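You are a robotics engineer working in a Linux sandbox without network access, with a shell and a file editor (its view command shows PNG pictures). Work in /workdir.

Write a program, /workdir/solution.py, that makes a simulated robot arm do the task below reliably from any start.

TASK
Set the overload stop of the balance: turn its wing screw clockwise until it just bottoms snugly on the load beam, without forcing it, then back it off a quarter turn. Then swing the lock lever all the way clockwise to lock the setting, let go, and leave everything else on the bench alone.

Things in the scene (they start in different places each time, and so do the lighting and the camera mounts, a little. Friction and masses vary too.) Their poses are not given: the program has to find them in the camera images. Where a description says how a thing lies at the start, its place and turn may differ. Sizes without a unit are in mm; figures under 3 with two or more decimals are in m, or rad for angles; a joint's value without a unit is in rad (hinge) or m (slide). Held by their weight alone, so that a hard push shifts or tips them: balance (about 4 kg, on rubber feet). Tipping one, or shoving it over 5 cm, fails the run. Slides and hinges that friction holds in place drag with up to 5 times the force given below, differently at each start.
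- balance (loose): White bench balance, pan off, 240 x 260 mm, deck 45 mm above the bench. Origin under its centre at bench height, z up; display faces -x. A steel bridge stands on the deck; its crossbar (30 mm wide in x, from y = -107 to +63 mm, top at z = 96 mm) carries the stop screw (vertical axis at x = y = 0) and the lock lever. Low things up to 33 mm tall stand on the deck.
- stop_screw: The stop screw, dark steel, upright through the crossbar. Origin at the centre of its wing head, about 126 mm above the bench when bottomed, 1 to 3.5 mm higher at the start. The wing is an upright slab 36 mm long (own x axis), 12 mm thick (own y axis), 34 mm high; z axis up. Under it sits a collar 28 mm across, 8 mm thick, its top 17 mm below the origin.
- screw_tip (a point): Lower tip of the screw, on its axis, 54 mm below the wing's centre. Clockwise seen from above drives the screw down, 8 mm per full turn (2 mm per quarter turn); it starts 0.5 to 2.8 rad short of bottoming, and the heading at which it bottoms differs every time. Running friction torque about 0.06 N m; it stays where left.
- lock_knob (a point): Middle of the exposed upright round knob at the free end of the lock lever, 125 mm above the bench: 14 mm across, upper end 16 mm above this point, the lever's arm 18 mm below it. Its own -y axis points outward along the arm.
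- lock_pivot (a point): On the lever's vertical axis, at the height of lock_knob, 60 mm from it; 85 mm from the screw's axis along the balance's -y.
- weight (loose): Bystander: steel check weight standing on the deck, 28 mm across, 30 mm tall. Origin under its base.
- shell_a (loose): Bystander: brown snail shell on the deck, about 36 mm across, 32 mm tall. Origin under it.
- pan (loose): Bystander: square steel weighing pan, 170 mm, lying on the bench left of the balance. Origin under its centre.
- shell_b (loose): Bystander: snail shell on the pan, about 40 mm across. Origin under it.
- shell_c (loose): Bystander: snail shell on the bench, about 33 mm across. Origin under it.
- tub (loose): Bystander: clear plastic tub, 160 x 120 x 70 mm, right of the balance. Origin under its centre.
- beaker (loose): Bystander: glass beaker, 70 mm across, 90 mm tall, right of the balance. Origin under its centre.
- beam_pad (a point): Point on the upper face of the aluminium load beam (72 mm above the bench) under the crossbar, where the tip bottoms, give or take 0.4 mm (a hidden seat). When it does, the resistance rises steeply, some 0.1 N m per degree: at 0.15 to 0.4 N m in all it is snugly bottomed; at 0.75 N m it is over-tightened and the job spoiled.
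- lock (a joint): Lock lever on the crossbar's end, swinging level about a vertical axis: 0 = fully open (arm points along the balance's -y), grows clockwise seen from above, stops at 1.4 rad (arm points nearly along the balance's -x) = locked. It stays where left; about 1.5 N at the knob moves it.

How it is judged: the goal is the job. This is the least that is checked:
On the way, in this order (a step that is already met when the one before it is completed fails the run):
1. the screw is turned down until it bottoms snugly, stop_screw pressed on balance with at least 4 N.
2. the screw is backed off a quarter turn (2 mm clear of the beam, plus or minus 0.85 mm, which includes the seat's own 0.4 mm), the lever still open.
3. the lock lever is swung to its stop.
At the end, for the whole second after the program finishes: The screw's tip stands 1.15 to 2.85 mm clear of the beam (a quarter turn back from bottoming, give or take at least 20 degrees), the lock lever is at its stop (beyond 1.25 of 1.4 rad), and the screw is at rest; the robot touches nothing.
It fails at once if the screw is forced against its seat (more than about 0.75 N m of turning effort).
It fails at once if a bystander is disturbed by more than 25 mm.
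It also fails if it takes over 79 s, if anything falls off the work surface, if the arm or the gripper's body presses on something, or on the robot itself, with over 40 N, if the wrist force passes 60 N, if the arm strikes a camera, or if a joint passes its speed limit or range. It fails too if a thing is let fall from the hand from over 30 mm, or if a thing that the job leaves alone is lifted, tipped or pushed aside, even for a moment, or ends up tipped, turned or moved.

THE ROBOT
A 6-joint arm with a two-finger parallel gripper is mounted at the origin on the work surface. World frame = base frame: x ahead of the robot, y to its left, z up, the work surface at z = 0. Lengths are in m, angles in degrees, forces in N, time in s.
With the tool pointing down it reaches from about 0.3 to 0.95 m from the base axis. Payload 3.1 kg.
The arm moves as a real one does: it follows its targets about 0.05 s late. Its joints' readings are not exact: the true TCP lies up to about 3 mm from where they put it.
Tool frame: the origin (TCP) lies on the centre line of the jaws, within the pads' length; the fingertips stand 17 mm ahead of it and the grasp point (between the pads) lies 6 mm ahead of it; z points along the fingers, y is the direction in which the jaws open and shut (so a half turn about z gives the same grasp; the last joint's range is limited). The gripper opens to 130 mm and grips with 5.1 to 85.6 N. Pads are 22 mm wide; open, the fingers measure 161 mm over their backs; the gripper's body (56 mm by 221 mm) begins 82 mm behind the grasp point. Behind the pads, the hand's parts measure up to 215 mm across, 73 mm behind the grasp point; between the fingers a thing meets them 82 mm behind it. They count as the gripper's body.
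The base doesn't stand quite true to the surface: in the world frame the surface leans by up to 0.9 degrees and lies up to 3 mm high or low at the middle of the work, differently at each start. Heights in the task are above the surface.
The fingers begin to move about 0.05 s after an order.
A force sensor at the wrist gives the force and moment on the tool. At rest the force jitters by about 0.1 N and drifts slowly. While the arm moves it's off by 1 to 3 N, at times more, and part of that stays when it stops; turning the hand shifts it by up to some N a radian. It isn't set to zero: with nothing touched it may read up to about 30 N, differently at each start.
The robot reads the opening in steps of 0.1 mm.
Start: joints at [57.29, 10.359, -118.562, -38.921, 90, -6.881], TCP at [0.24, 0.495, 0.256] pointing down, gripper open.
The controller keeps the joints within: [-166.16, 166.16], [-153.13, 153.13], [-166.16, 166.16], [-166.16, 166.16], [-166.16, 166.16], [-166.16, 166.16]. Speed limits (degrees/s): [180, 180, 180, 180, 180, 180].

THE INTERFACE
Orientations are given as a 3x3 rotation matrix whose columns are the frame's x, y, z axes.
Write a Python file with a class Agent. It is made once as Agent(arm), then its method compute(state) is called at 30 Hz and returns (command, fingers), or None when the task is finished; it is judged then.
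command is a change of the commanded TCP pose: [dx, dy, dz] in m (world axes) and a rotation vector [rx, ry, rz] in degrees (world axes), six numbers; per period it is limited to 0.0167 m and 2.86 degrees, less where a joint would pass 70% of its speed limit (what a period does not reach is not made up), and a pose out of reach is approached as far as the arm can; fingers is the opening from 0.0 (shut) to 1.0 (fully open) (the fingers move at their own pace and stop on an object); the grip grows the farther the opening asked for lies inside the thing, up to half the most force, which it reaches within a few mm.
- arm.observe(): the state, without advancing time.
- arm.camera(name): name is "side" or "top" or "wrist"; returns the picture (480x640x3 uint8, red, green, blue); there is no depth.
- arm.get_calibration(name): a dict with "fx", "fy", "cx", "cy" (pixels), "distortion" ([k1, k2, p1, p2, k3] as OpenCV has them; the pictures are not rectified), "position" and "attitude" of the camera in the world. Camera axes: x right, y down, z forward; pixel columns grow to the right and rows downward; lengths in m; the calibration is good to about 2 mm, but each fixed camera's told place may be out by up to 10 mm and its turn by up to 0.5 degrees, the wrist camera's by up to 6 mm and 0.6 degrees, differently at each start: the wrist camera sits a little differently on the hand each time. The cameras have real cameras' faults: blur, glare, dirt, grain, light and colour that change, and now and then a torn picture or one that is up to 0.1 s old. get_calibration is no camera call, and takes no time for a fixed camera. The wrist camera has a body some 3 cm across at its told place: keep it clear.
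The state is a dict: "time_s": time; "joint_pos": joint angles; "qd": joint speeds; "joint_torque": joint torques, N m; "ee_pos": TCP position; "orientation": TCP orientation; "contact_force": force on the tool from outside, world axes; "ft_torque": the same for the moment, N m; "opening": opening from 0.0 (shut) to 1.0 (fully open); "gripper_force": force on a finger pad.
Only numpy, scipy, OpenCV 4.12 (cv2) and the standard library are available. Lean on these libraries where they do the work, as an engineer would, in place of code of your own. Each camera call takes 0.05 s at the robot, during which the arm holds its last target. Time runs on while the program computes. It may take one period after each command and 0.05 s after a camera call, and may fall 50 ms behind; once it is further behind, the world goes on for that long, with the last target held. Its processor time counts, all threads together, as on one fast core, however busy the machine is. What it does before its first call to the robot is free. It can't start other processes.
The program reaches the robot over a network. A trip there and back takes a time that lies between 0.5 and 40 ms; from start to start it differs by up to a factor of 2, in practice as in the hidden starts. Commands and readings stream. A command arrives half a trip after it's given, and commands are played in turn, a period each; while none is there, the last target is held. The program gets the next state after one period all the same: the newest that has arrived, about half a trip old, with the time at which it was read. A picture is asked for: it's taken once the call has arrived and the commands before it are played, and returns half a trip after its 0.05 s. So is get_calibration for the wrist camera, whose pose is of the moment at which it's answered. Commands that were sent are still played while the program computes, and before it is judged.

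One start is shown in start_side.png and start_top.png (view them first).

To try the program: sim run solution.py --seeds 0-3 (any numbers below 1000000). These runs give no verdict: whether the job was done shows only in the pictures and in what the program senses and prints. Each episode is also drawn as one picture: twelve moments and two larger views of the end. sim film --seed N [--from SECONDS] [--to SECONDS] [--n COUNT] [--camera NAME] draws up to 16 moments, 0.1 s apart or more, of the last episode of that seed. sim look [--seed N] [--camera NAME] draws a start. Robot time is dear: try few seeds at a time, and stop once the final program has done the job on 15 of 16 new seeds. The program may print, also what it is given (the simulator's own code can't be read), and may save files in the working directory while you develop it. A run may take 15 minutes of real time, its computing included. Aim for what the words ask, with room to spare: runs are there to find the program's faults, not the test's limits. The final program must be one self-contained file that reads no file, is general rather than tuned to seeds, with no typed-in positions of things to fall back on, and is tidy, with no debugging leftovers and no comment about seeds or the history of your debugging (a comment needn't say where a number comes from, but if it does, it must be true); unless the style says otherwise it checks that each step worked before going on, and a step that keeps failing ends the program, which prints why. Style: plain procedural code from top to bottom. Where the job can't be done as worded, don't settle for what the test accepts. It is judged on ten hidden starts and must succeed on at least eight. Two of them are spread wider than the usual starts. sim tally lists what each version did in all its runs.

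View /workdir/start_side.png

View /workdir/start_top.png

```bash
cd /workdir; ls -la; sim --help; sim run --help; sim look --help; sim film --help; nproc; python3 -V
```

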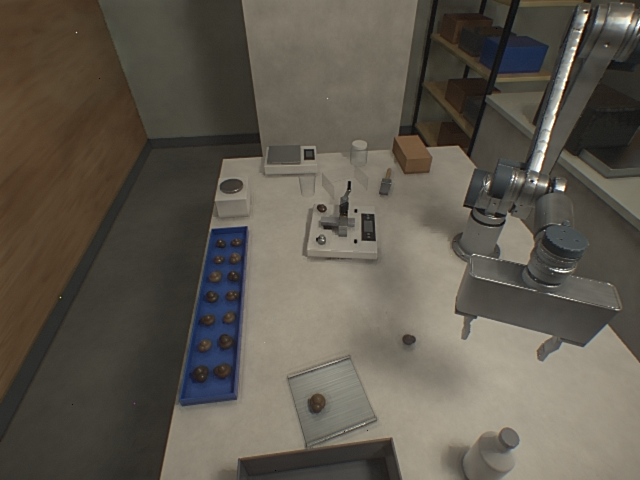

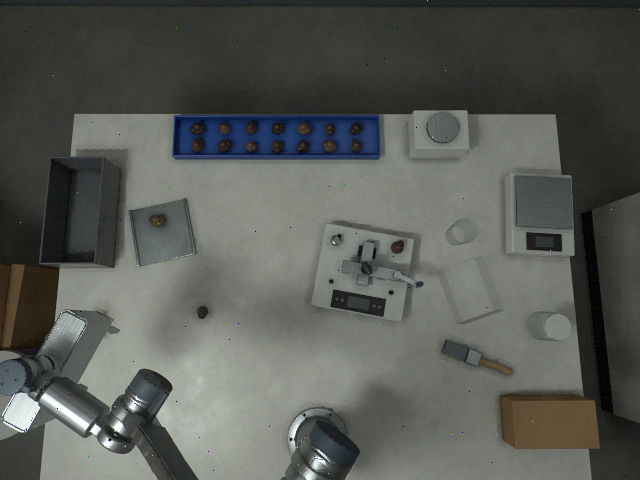

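```text
total 812
drwxr-xr-x  3 agent agent   4096 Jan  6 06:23 .
drwxr-xr-x 23 root  root    4096 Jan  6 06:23 ..
drwxr-xr-x  2 agent agent   4096 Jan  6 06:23 pics
-rw-r--r--  1 agent agent 353698 Jan  1  1970 start_side.png
-rw-r--r--  1 agent agent 462440 Jan  1  1970 start_top.png
usage: sim [-h] {run,look,film,tally} ...

positional arguments:
  {run,look,film,tally}

options:
  -h, --help            show this help message and exit
usage: sim run [-h] [--seeds SEEDS] [--film] program

positional arguments:
  program

options:
  -h, --help     show this help message and exit
  --seeds SEEDS
  --film
usage: sim look [-h] [--seed SEED] [--camera CAMERA]

options:
  -h, --help       show this help message and exit
  --seed SEED
  --camera CAMERA
usage: sim film [-h] [--seed SEED] [--from START] [--to STOP] [--n N]
                [--camera CAMERA]

options:
  -h, --help       show this help message and exit
  --seed SEED
  --from START
  --to STOP
  --n N
  --camera CAMERA
4
Python 3.13.15
```

```bash
cd /workdir; for s in 0 1 2 3 4 5; do sim look --seed $s --camera top; done; sim look --seed 0 --camera wrist; ls pics; sim tally
```

```text
picture: /workdir/pics/look_1.png
picture: /workdir/pics/look_2.png
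picture: /workdir/pics/look_3.png
picture: /workdir/pics/look_4.png
picture: /workdir/pics/look_5.png
picture: /workdir/pics/look_6.png
picture: /workdir/pics/look_7.png
look_1.png
look_2.png
look_3.png
look_4.png
look_5.png
look_6.png
look_7.png
no runs yet
```

```bash
cd /workdir; python3 -c "
import cv2,numpy as np
im=[cv2.imread(f'pics/look_{i}.png') for i in range(1,7)]
print(im[0].shape)
cv2.imwrite('m.png',np.vstack([np.hstack(im[:3]),np.hstack(im[3:])]))"
```

View /workdir/m.png

View /workdir/pics/look_7.png

```text
(480, 640, 3)
```

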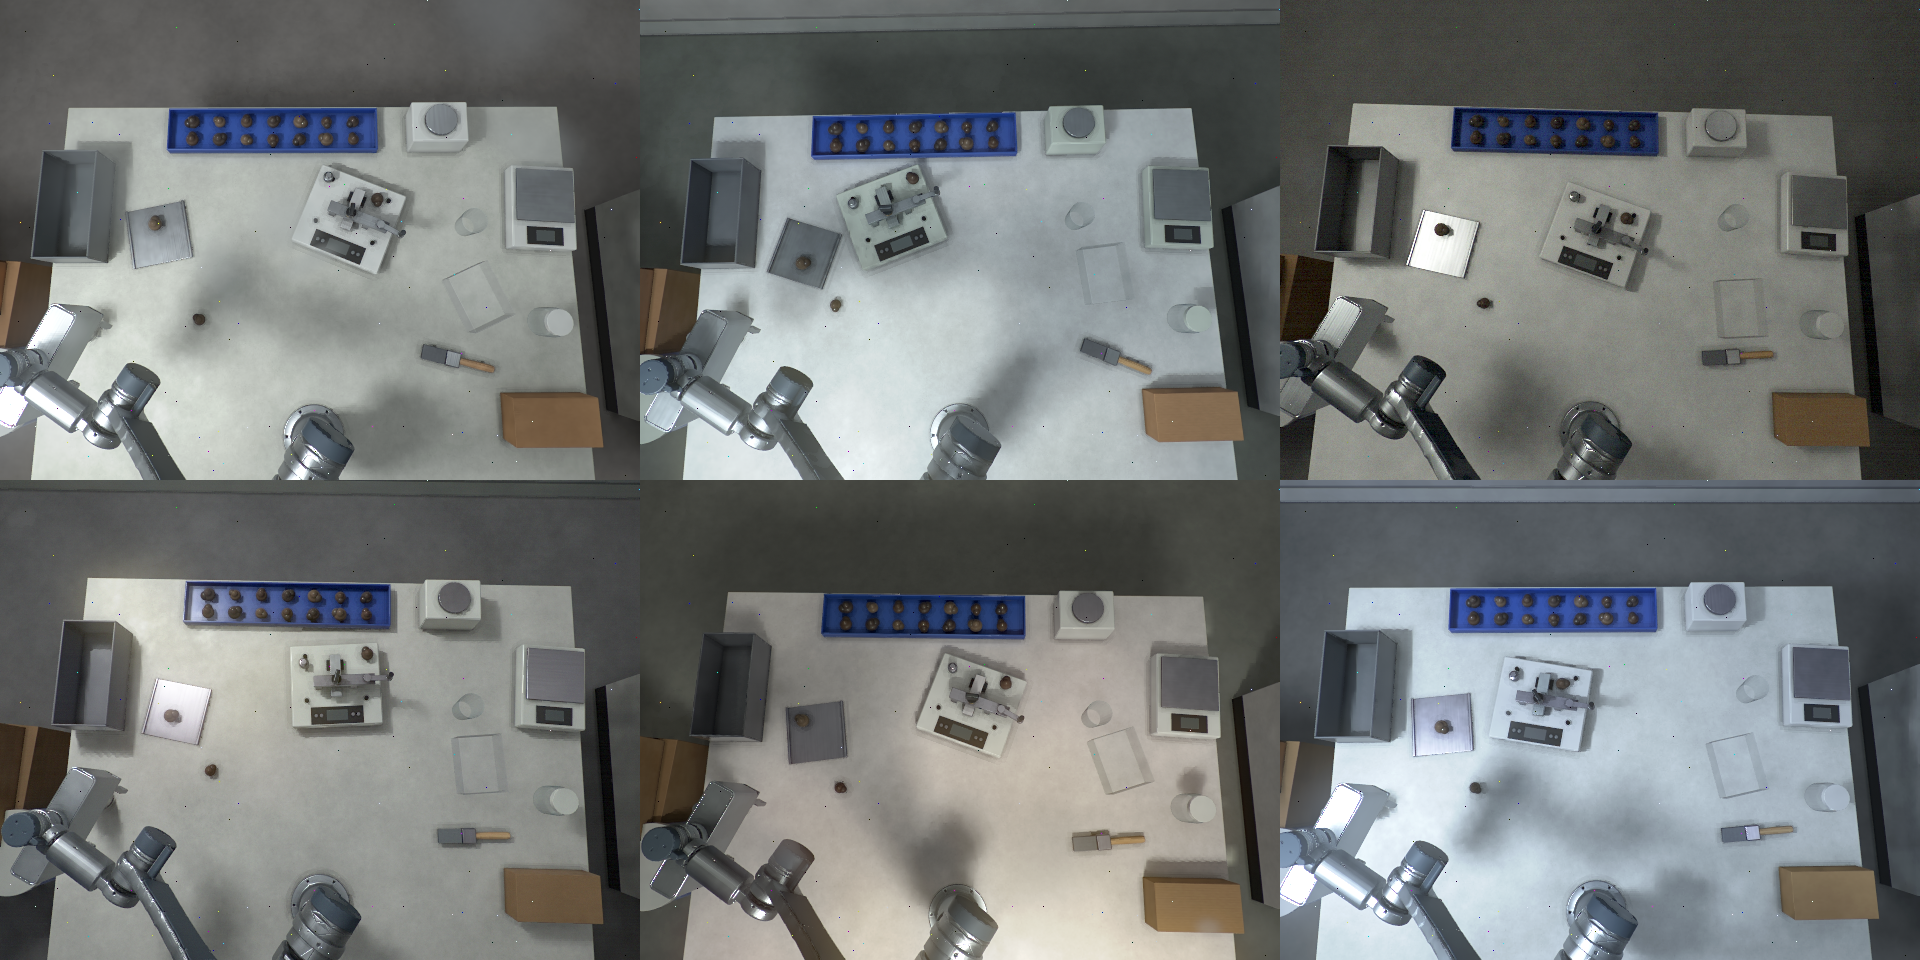

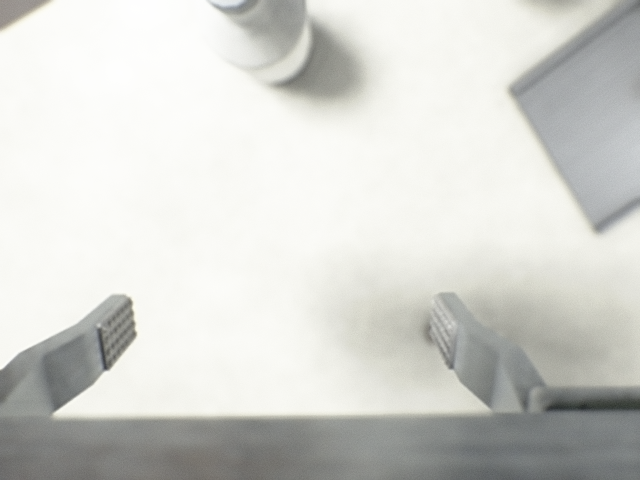

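```bash
cd /workdir; mkdir -p d; cat > p0.py <<'E'
import numpy as np, cv2, pickle
np.set_printoptions(precision=4,suppress=True)
class Agent:
    def __init__(s,arm):
        s.arm=arm; st=arm.observe(); print(st)
        for n in ['top','side','wrist']:
            c=arm.get_calibration(n); print(n,c)
            pickle.dump((arm.camera(n),c,st),open(f'd/p0_{n}.pk','wb'))
        R=np.array(st['orientation']); print(R.T@(np.array(c['position'])-st['ee_pos'])); print(R.T@np.array(c['attitude']))
    def compute(s,st): return None
E
sim run p0.py --seeds 0; ls d
```

```text
seed 0: ran (1.54 s)
  peaks (forces smoothed over 0.04 s; joint_speed as a share of its limit): {'wrist_N': 0.02, 'joint_speed': 0.0}
  printed:
    {'time_s': 0.0, 'joint_pos': array([  57.2896,   10.3593, -118.8006,  -38.7777,   90.1439,   -6.8808]), 'qd': array([ 0.0364, -0.0433, -0.149 , -0.0385, -0.1109, -0.0159]), 'joint_torque': array([ -1.9032, -26.4789,  14.6695,  -4.3957,   0.0866,   0.0046]), 'ee_pos': array([0.2378, 0.4933, 0.2531]), 'orientation': array([[ 0.4357,  0.9001, -0.0057],
           [ 0.9001, -0.4357, -0.0043],
           [-0.0063, -0.0033, -1.    ]]), 'contact_force': array([  6.0281,  11.6062, -19.4417]), 'ft_torque': array([ 0.2714, -0.349 , -0.1227]), 'gripper_force': 0.0, 'opening': 1.0003451449608838}
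    top {'fx': 427.825, 'fy': 427.825, 'cx': 319.84, 'cy': 239.305, 'distortion': array([0., 0., 0., 0., 0.]), 'position': array([ 0.3376, -0.0252,  1.2302]), 'attitude': array([[-0.0102, -0.9863,  0.1648],
           [-0.9999,  0.0111,  0.0051],
           [-0.0068, -0.1648, -0.9863]])}
    side {'fx': 352.16666666666663, 'fy': 352.16666666666663, 'cx': 328.5466666666667, 'cy': 232.38666666666666, 'distortion': array([0., 0., 0., 0., 0.]), 'position': array([0.626 , 0.822 , 0.8653]), 'attitude': array([[-0.9946,  0.0534, -0.0891],
           [ 0.1019,  0.6705, -0.7349],
           [ 0.0205, -0.74  , -0.6723]])}
    wrist {'fx': 432.4, 'fy': 432.2, 'cx': 320.5, 'cy': 239.9, 'distortion': array([-0.028 ,  0.0185,  0.    ,  0.    ,  0.    ]), 'position': array([0.291 , 0.5583, 0.4128]), 'attitude': array([[ 0.9   , -0.4181, -0.1235],
           [-0.436 , -0.8649, -0.2487],
           [-0.0029,  0.2777, -0.9607]])}
    [ 0.0807  0.019  -0.1603]
    [[-0.0003 -0.9624 -0.2716]
     [ 1.     -0.0004  0.0003]
     [-0.0004 -0.2716  0.9624]]
1 run
p0_side.pk
p0_top.pk
p0_wrist.pk
```

```bash
cd /workdir; cat > p1.py <<'E'
import numpy as np, cv2, pickle
from scipy.spatial.transform import Rotation as Rot
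np.set_printoptions(precision=4,suppress=True)
def down(h):
    c,s=np.cos(np.radians(h)),np.sin(np.radians(h))
    return np.array([[c,s,0],[s,-c,0],[0,0,-1.]])
class Agent:
    def __init__(s,arm):
        s.arm=arm; s.st=arm.observe(); s.g=s.run(); s.log=[]; s.pics=[]; s.f=1.0
    def compute(s,st):
        s.st=st; s.log.append(st)
        return next(s.g,None)
    def wait(s,n):
        for i in range(n): yield np.zeros(6),s.f
    def move(s,p,h,T):
        d=np.r_[np.array(p)-s.st['ee_pos'],Rot.from_matrix(down(h)@s.st['orientation'].T).as_rotvec(degrees=True)]
        n=int(T*30); u=np.linspace(0,1,n+1); u=u**3*(10-15*u+6*u*u)
        for k in np.diff(u): yield d*k,s.f
        yield from s.wait(12)
        print(round(s.st['time_s'],2),s.st['ee_pos']-p,Rot.from_matrix(down(h)@s.st['orientation'].T).as_rotvec(degrees=True),s.st['joint_pos'],s.st['contact_force'],s.st['ft_torque'])
    def snap(s):
        s.pics.append((s.arm.camera('wrist'),s.arm.get_calibration('wrist'),s.st))
    def run(s):
        c=s.arm.get_calibration('top')
        r=c['attitude']@np.array([(354-c['cx'])/c['fx'],(213-c['cy'])/c['fy'],1]); P=c['position']+r*(0.096-c['position'][2])/r[2]
        print(P)
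        yield from s.move([P[0],P[1],.27],70,2.5); s.snap()
        for h in (0,-70,-110): 
            yield from s.move([P[0],P[1],.27],h,1.6); s.snap()
        for h in (-110,-20,70,150): 
            yield from s.move([P[0],P[1],.19],h,2.2); s.snap()
        s.f=0.25
        yield from s.wait(40); s.snap()
        pickle.dump((s.log,s.pics),open('d/p1.pk','wb'))
E
sim run p1.py --seeds 0; python3 -c "
import pickle,cv2,numpy as np
l,p=pickle.load(open('d/p1.pk','rb'))
im=[x[0][:,:,::-1] for x in p]
cv2.imwrite('m.png',np.vstack([np.hstack(im[i:i+3]) for i in (0,3,6)]))"
```

View /workdir/m.png

```text
seed 0: ran (22.86 s)
  peaks (forces smoothed over 0.04 s; joint_speed as a share of its limit): {'wrist_N': 1.56, 'joint_speed': 0.46}
  printed:
    [ 0.5984 -0.1128  0.096 ]
    2.89 [-0.0021  0.0104  0.0022] [-0.3289  0.3202 -0.1785] [ -16.1516   14.9343 -109.0509  -34.2006   90.4053  -86.3294] [  5.3284  11.5048 -19.5235] [ 0.2774 -0.3245 -0.1116]
    5.0 [-0.0003 -0.0016 -0.    ] [-0.0338 -0.0507  0.2423] [ -17.0446   15.5844 -108.3864  -33.9125   90.0176  -16.8024] [  9.8649   7.9677 -19.5546] [ 0.1133 -0.2655 -0.0692]
    7.1 [-0.     -0.0002 -0.    ] [-0.0056 -0.0588 -0.0595] [ -16.9048   15.5846 -108.3858  -33.9125   89.9882   53.0357] [  7.8058   2.5922 -19.5415] [ 0.0872 -0.0729  0.0223]
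    9.2 [ 0.0001 -0.     -0.    ] [0.024  0.0021 0.0025] [ -16.8792   15.5847 -108.4328  -34.0264   89.9776   93.1233] [  4.474    1.1882 -19.5345] [ 0.1439 -0.001   0.0419]
    11.91 [-0.0001  0.0002  0.0002] [ 0.0051  0.0202 -0.0192] [ -16.879    22.3979 -115.0009  -47.4195   90.0009   93.1017] [  4.3694   1.2531 -19.47  ] [0.1474 0.0168 0.0296]
    14.61 [-0.0001  0.0002 -0.0002] [-0.0041 -0.0099 -0.0675] [ -16.8788   22.4293 -115.0007  -47.4194   90.001     3.0537] [ 10.0895   6.0788 -19.3196] [ 0.0595 -0.2224 -0.0558]
    17.31 [-0.0002 -0.0002 -0.0002] [-0.0042 -0.0104  0.0767] [ -16.9182   22.4299 -115.0002  -47.4189   90.001   -86.8415] [  5.4607  11.6062 -19.5586] [ 0.2969 -0.3458 -0.1038]
    20.02 [0.0014 0.0039 0.0003] [ 0.0798 -0.0163  0.3121] [ -16.4712   22.4527 -114.8491  -47.3087   89.9189 -166.1591] [ -0.1602   7.9448 -19.5423] [ 0.3923 -0.109  -0.0612]
seed 0 drawn, picture: /workdir/pics/film_2_0.png
1 run
```

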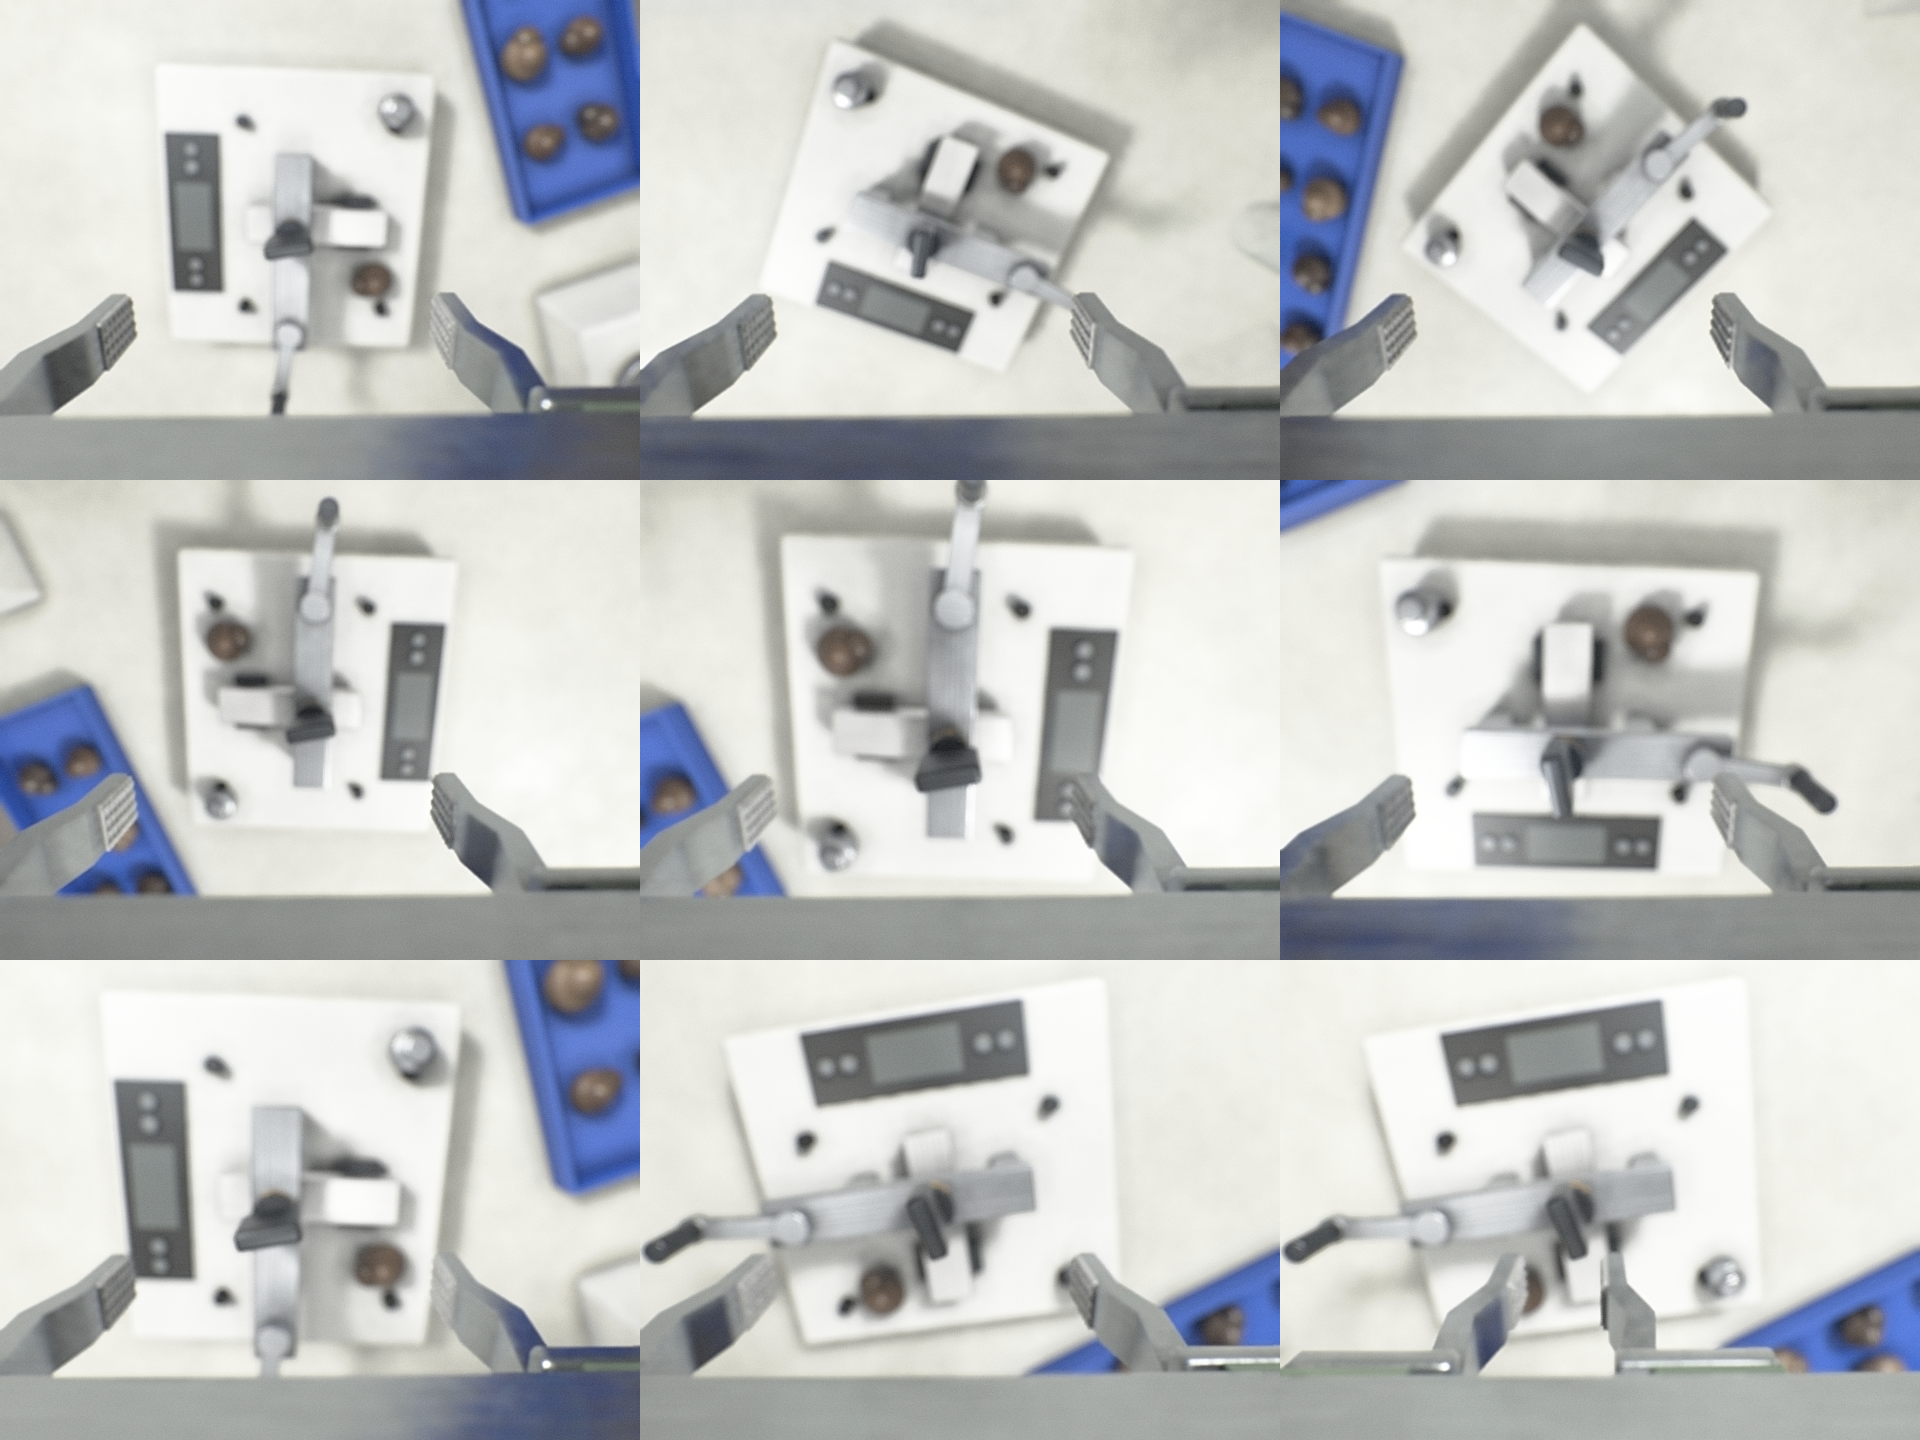

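```bash
cd /workdir; python3 -c "import matplotlib" ; cat > plot.py <<'E'
import cv2,numpy as np
def plot(t,series,fn,W=1600,H=220):
    rows=[]
    for name,y in series:
        y=np.array(y,float).reshape(len(t),-1); im=np.full((H,W,3),255,np.uint8)
        lo,hi=y.min(),y.max()+1e-9
        X=(t-t[0])/(t[-1]-t[0])*(W-90)+80
        for v in np.linspace(lo,hi,5):
            yy=int(H-15-(v-lo)/(hi-lo)*(H-30)); cv2.line(im,(80,yy),(W,yy),(225,)*3); cv2.putText(im,f'{v:.3f}',(2,yy+4),0,.42,(0,0,0))
        st=max(1,int((t[-1]-t[0])/25))
        for s in np.arange(np.ceil(t[0]),t[-1],st):
            xx=int(np.interp(s,t,X)); cv2.line(im,(xx,0),(xx,H),(225,)*3); cv2.putText(im,f'{s:.0f}',(xx,H-2),0,.4,(0,0,0))
        for k in range(y.shape[1]):
            cv2.polylines(im,[np.c_[X,H-15-(y[:,k]-lo)/(hi-lo)*(H-30)].astype(np.int32)],False,[(0,0,220),(0,150,0),(220,0,0)][k%3],1,cv2.LINE_AA)
        cv2.putText(im,name,(90,14),0,.55,(0,0,0)); rows.append(im)
    cv2.imwrite(fn,np.vstack(rows))
E
cat > a1.py <<'E'
import pickle,numpy as np,cv2
from plot import plot
np.set_printoptions(precision=4,suppress=True)
l,p=pickle.load(open('d/p1.pk','rb'))
g=lambda k:np.array([s[k] for s in l])
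t=g('time_s');R=g('orientation');h=np.arctan2(R[:,1,0],R[:,0,0])
A=np.c_[np.ones_like(h),np.cos(h),np.sin(h)];m=t>2.8
Y=np.c_[g('contact_force'),g('ft_torque')];c=np.linalg.lstsq(A[m],Y[m],rcond=None)[0];print(c);r=Y-A@c
plot(t,[('h',np.degrees(h)),('F res',r[:,:3]),('Mxy res',r[:,3:5]),('Mz',Y[:,5]),('Mz res',r[:,5]),('j6 tq',g('joint_torque')[:,5]),('open',g('opening'))],'m.png')
for im,c,s in p:
    print(s['orientation'].T@(c['position']-s['ee_pos']))
o=[]
for im,c,s in p[:6]:
    xs,ys=np.meshgrid(np.arange(600),np.arange(600))
    a=np.radians(-20);u=(300-ys)*.0005;v=(300-xs)*.0005
    P=np.stack([.5984+np.cos(a)*u-np.sin(a)*v,-.1128+np.sin(a)*u+np.cos(a)*v,0*u+.045],-1)
    q=(P-c['position'])@c['attitude'];n=q[...,:2]/q[...,2:];r2=(n**2).sum(-1,keepdims=True);n=n*(1+c['distortion'][0]*r2+c['distortion'][1]*r2**2)
    o.append(cv2.remap(im[:,:,::-1],(n[...,0]*c['fx']+c['cx']).astype('f4'),(n[...,1]*c['fy']+c['cy']).astype('f4'),1))
cv2.imwrite('m2.png',np.vstack([np.hstack(o[:3]),np.hstack(o[3:])]))
E
python3 a1.py
```

View /workdir/m.png

View /workdir/m2.png

```text
[[  4.9268   6.5434 -19.4875   0.2258  -0.1587  -0.0414]
 [  5.0778   1.3636   0.0497  -0.1346  -0.1192  -0.0282]
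 [ -1.3413   5.0728  -0.0281   0.1192  -0.133   -0.0732]]
[ 0.0807  0.019  -0.1603]
[ 0.0807  0.019  -0.1603]
[ 0.0806  0.019  -0.1603]
[ 0.0807  0.0191 -0.1602]
[ 0.0807  0.019  -0.1603]
[ 0.0807  0.0192 -0.1603]
[ 0.0807  0.019  -0.1603]
[ 0.0806  0.019  -0.1601]
[ 0.0807  0.019  -0.1603]
Traceback (most recent call last):
  File "<string>", line 1, in <module>
    import matplotlib
ModuleNotFoundError: No module named 'matplotlib'
```

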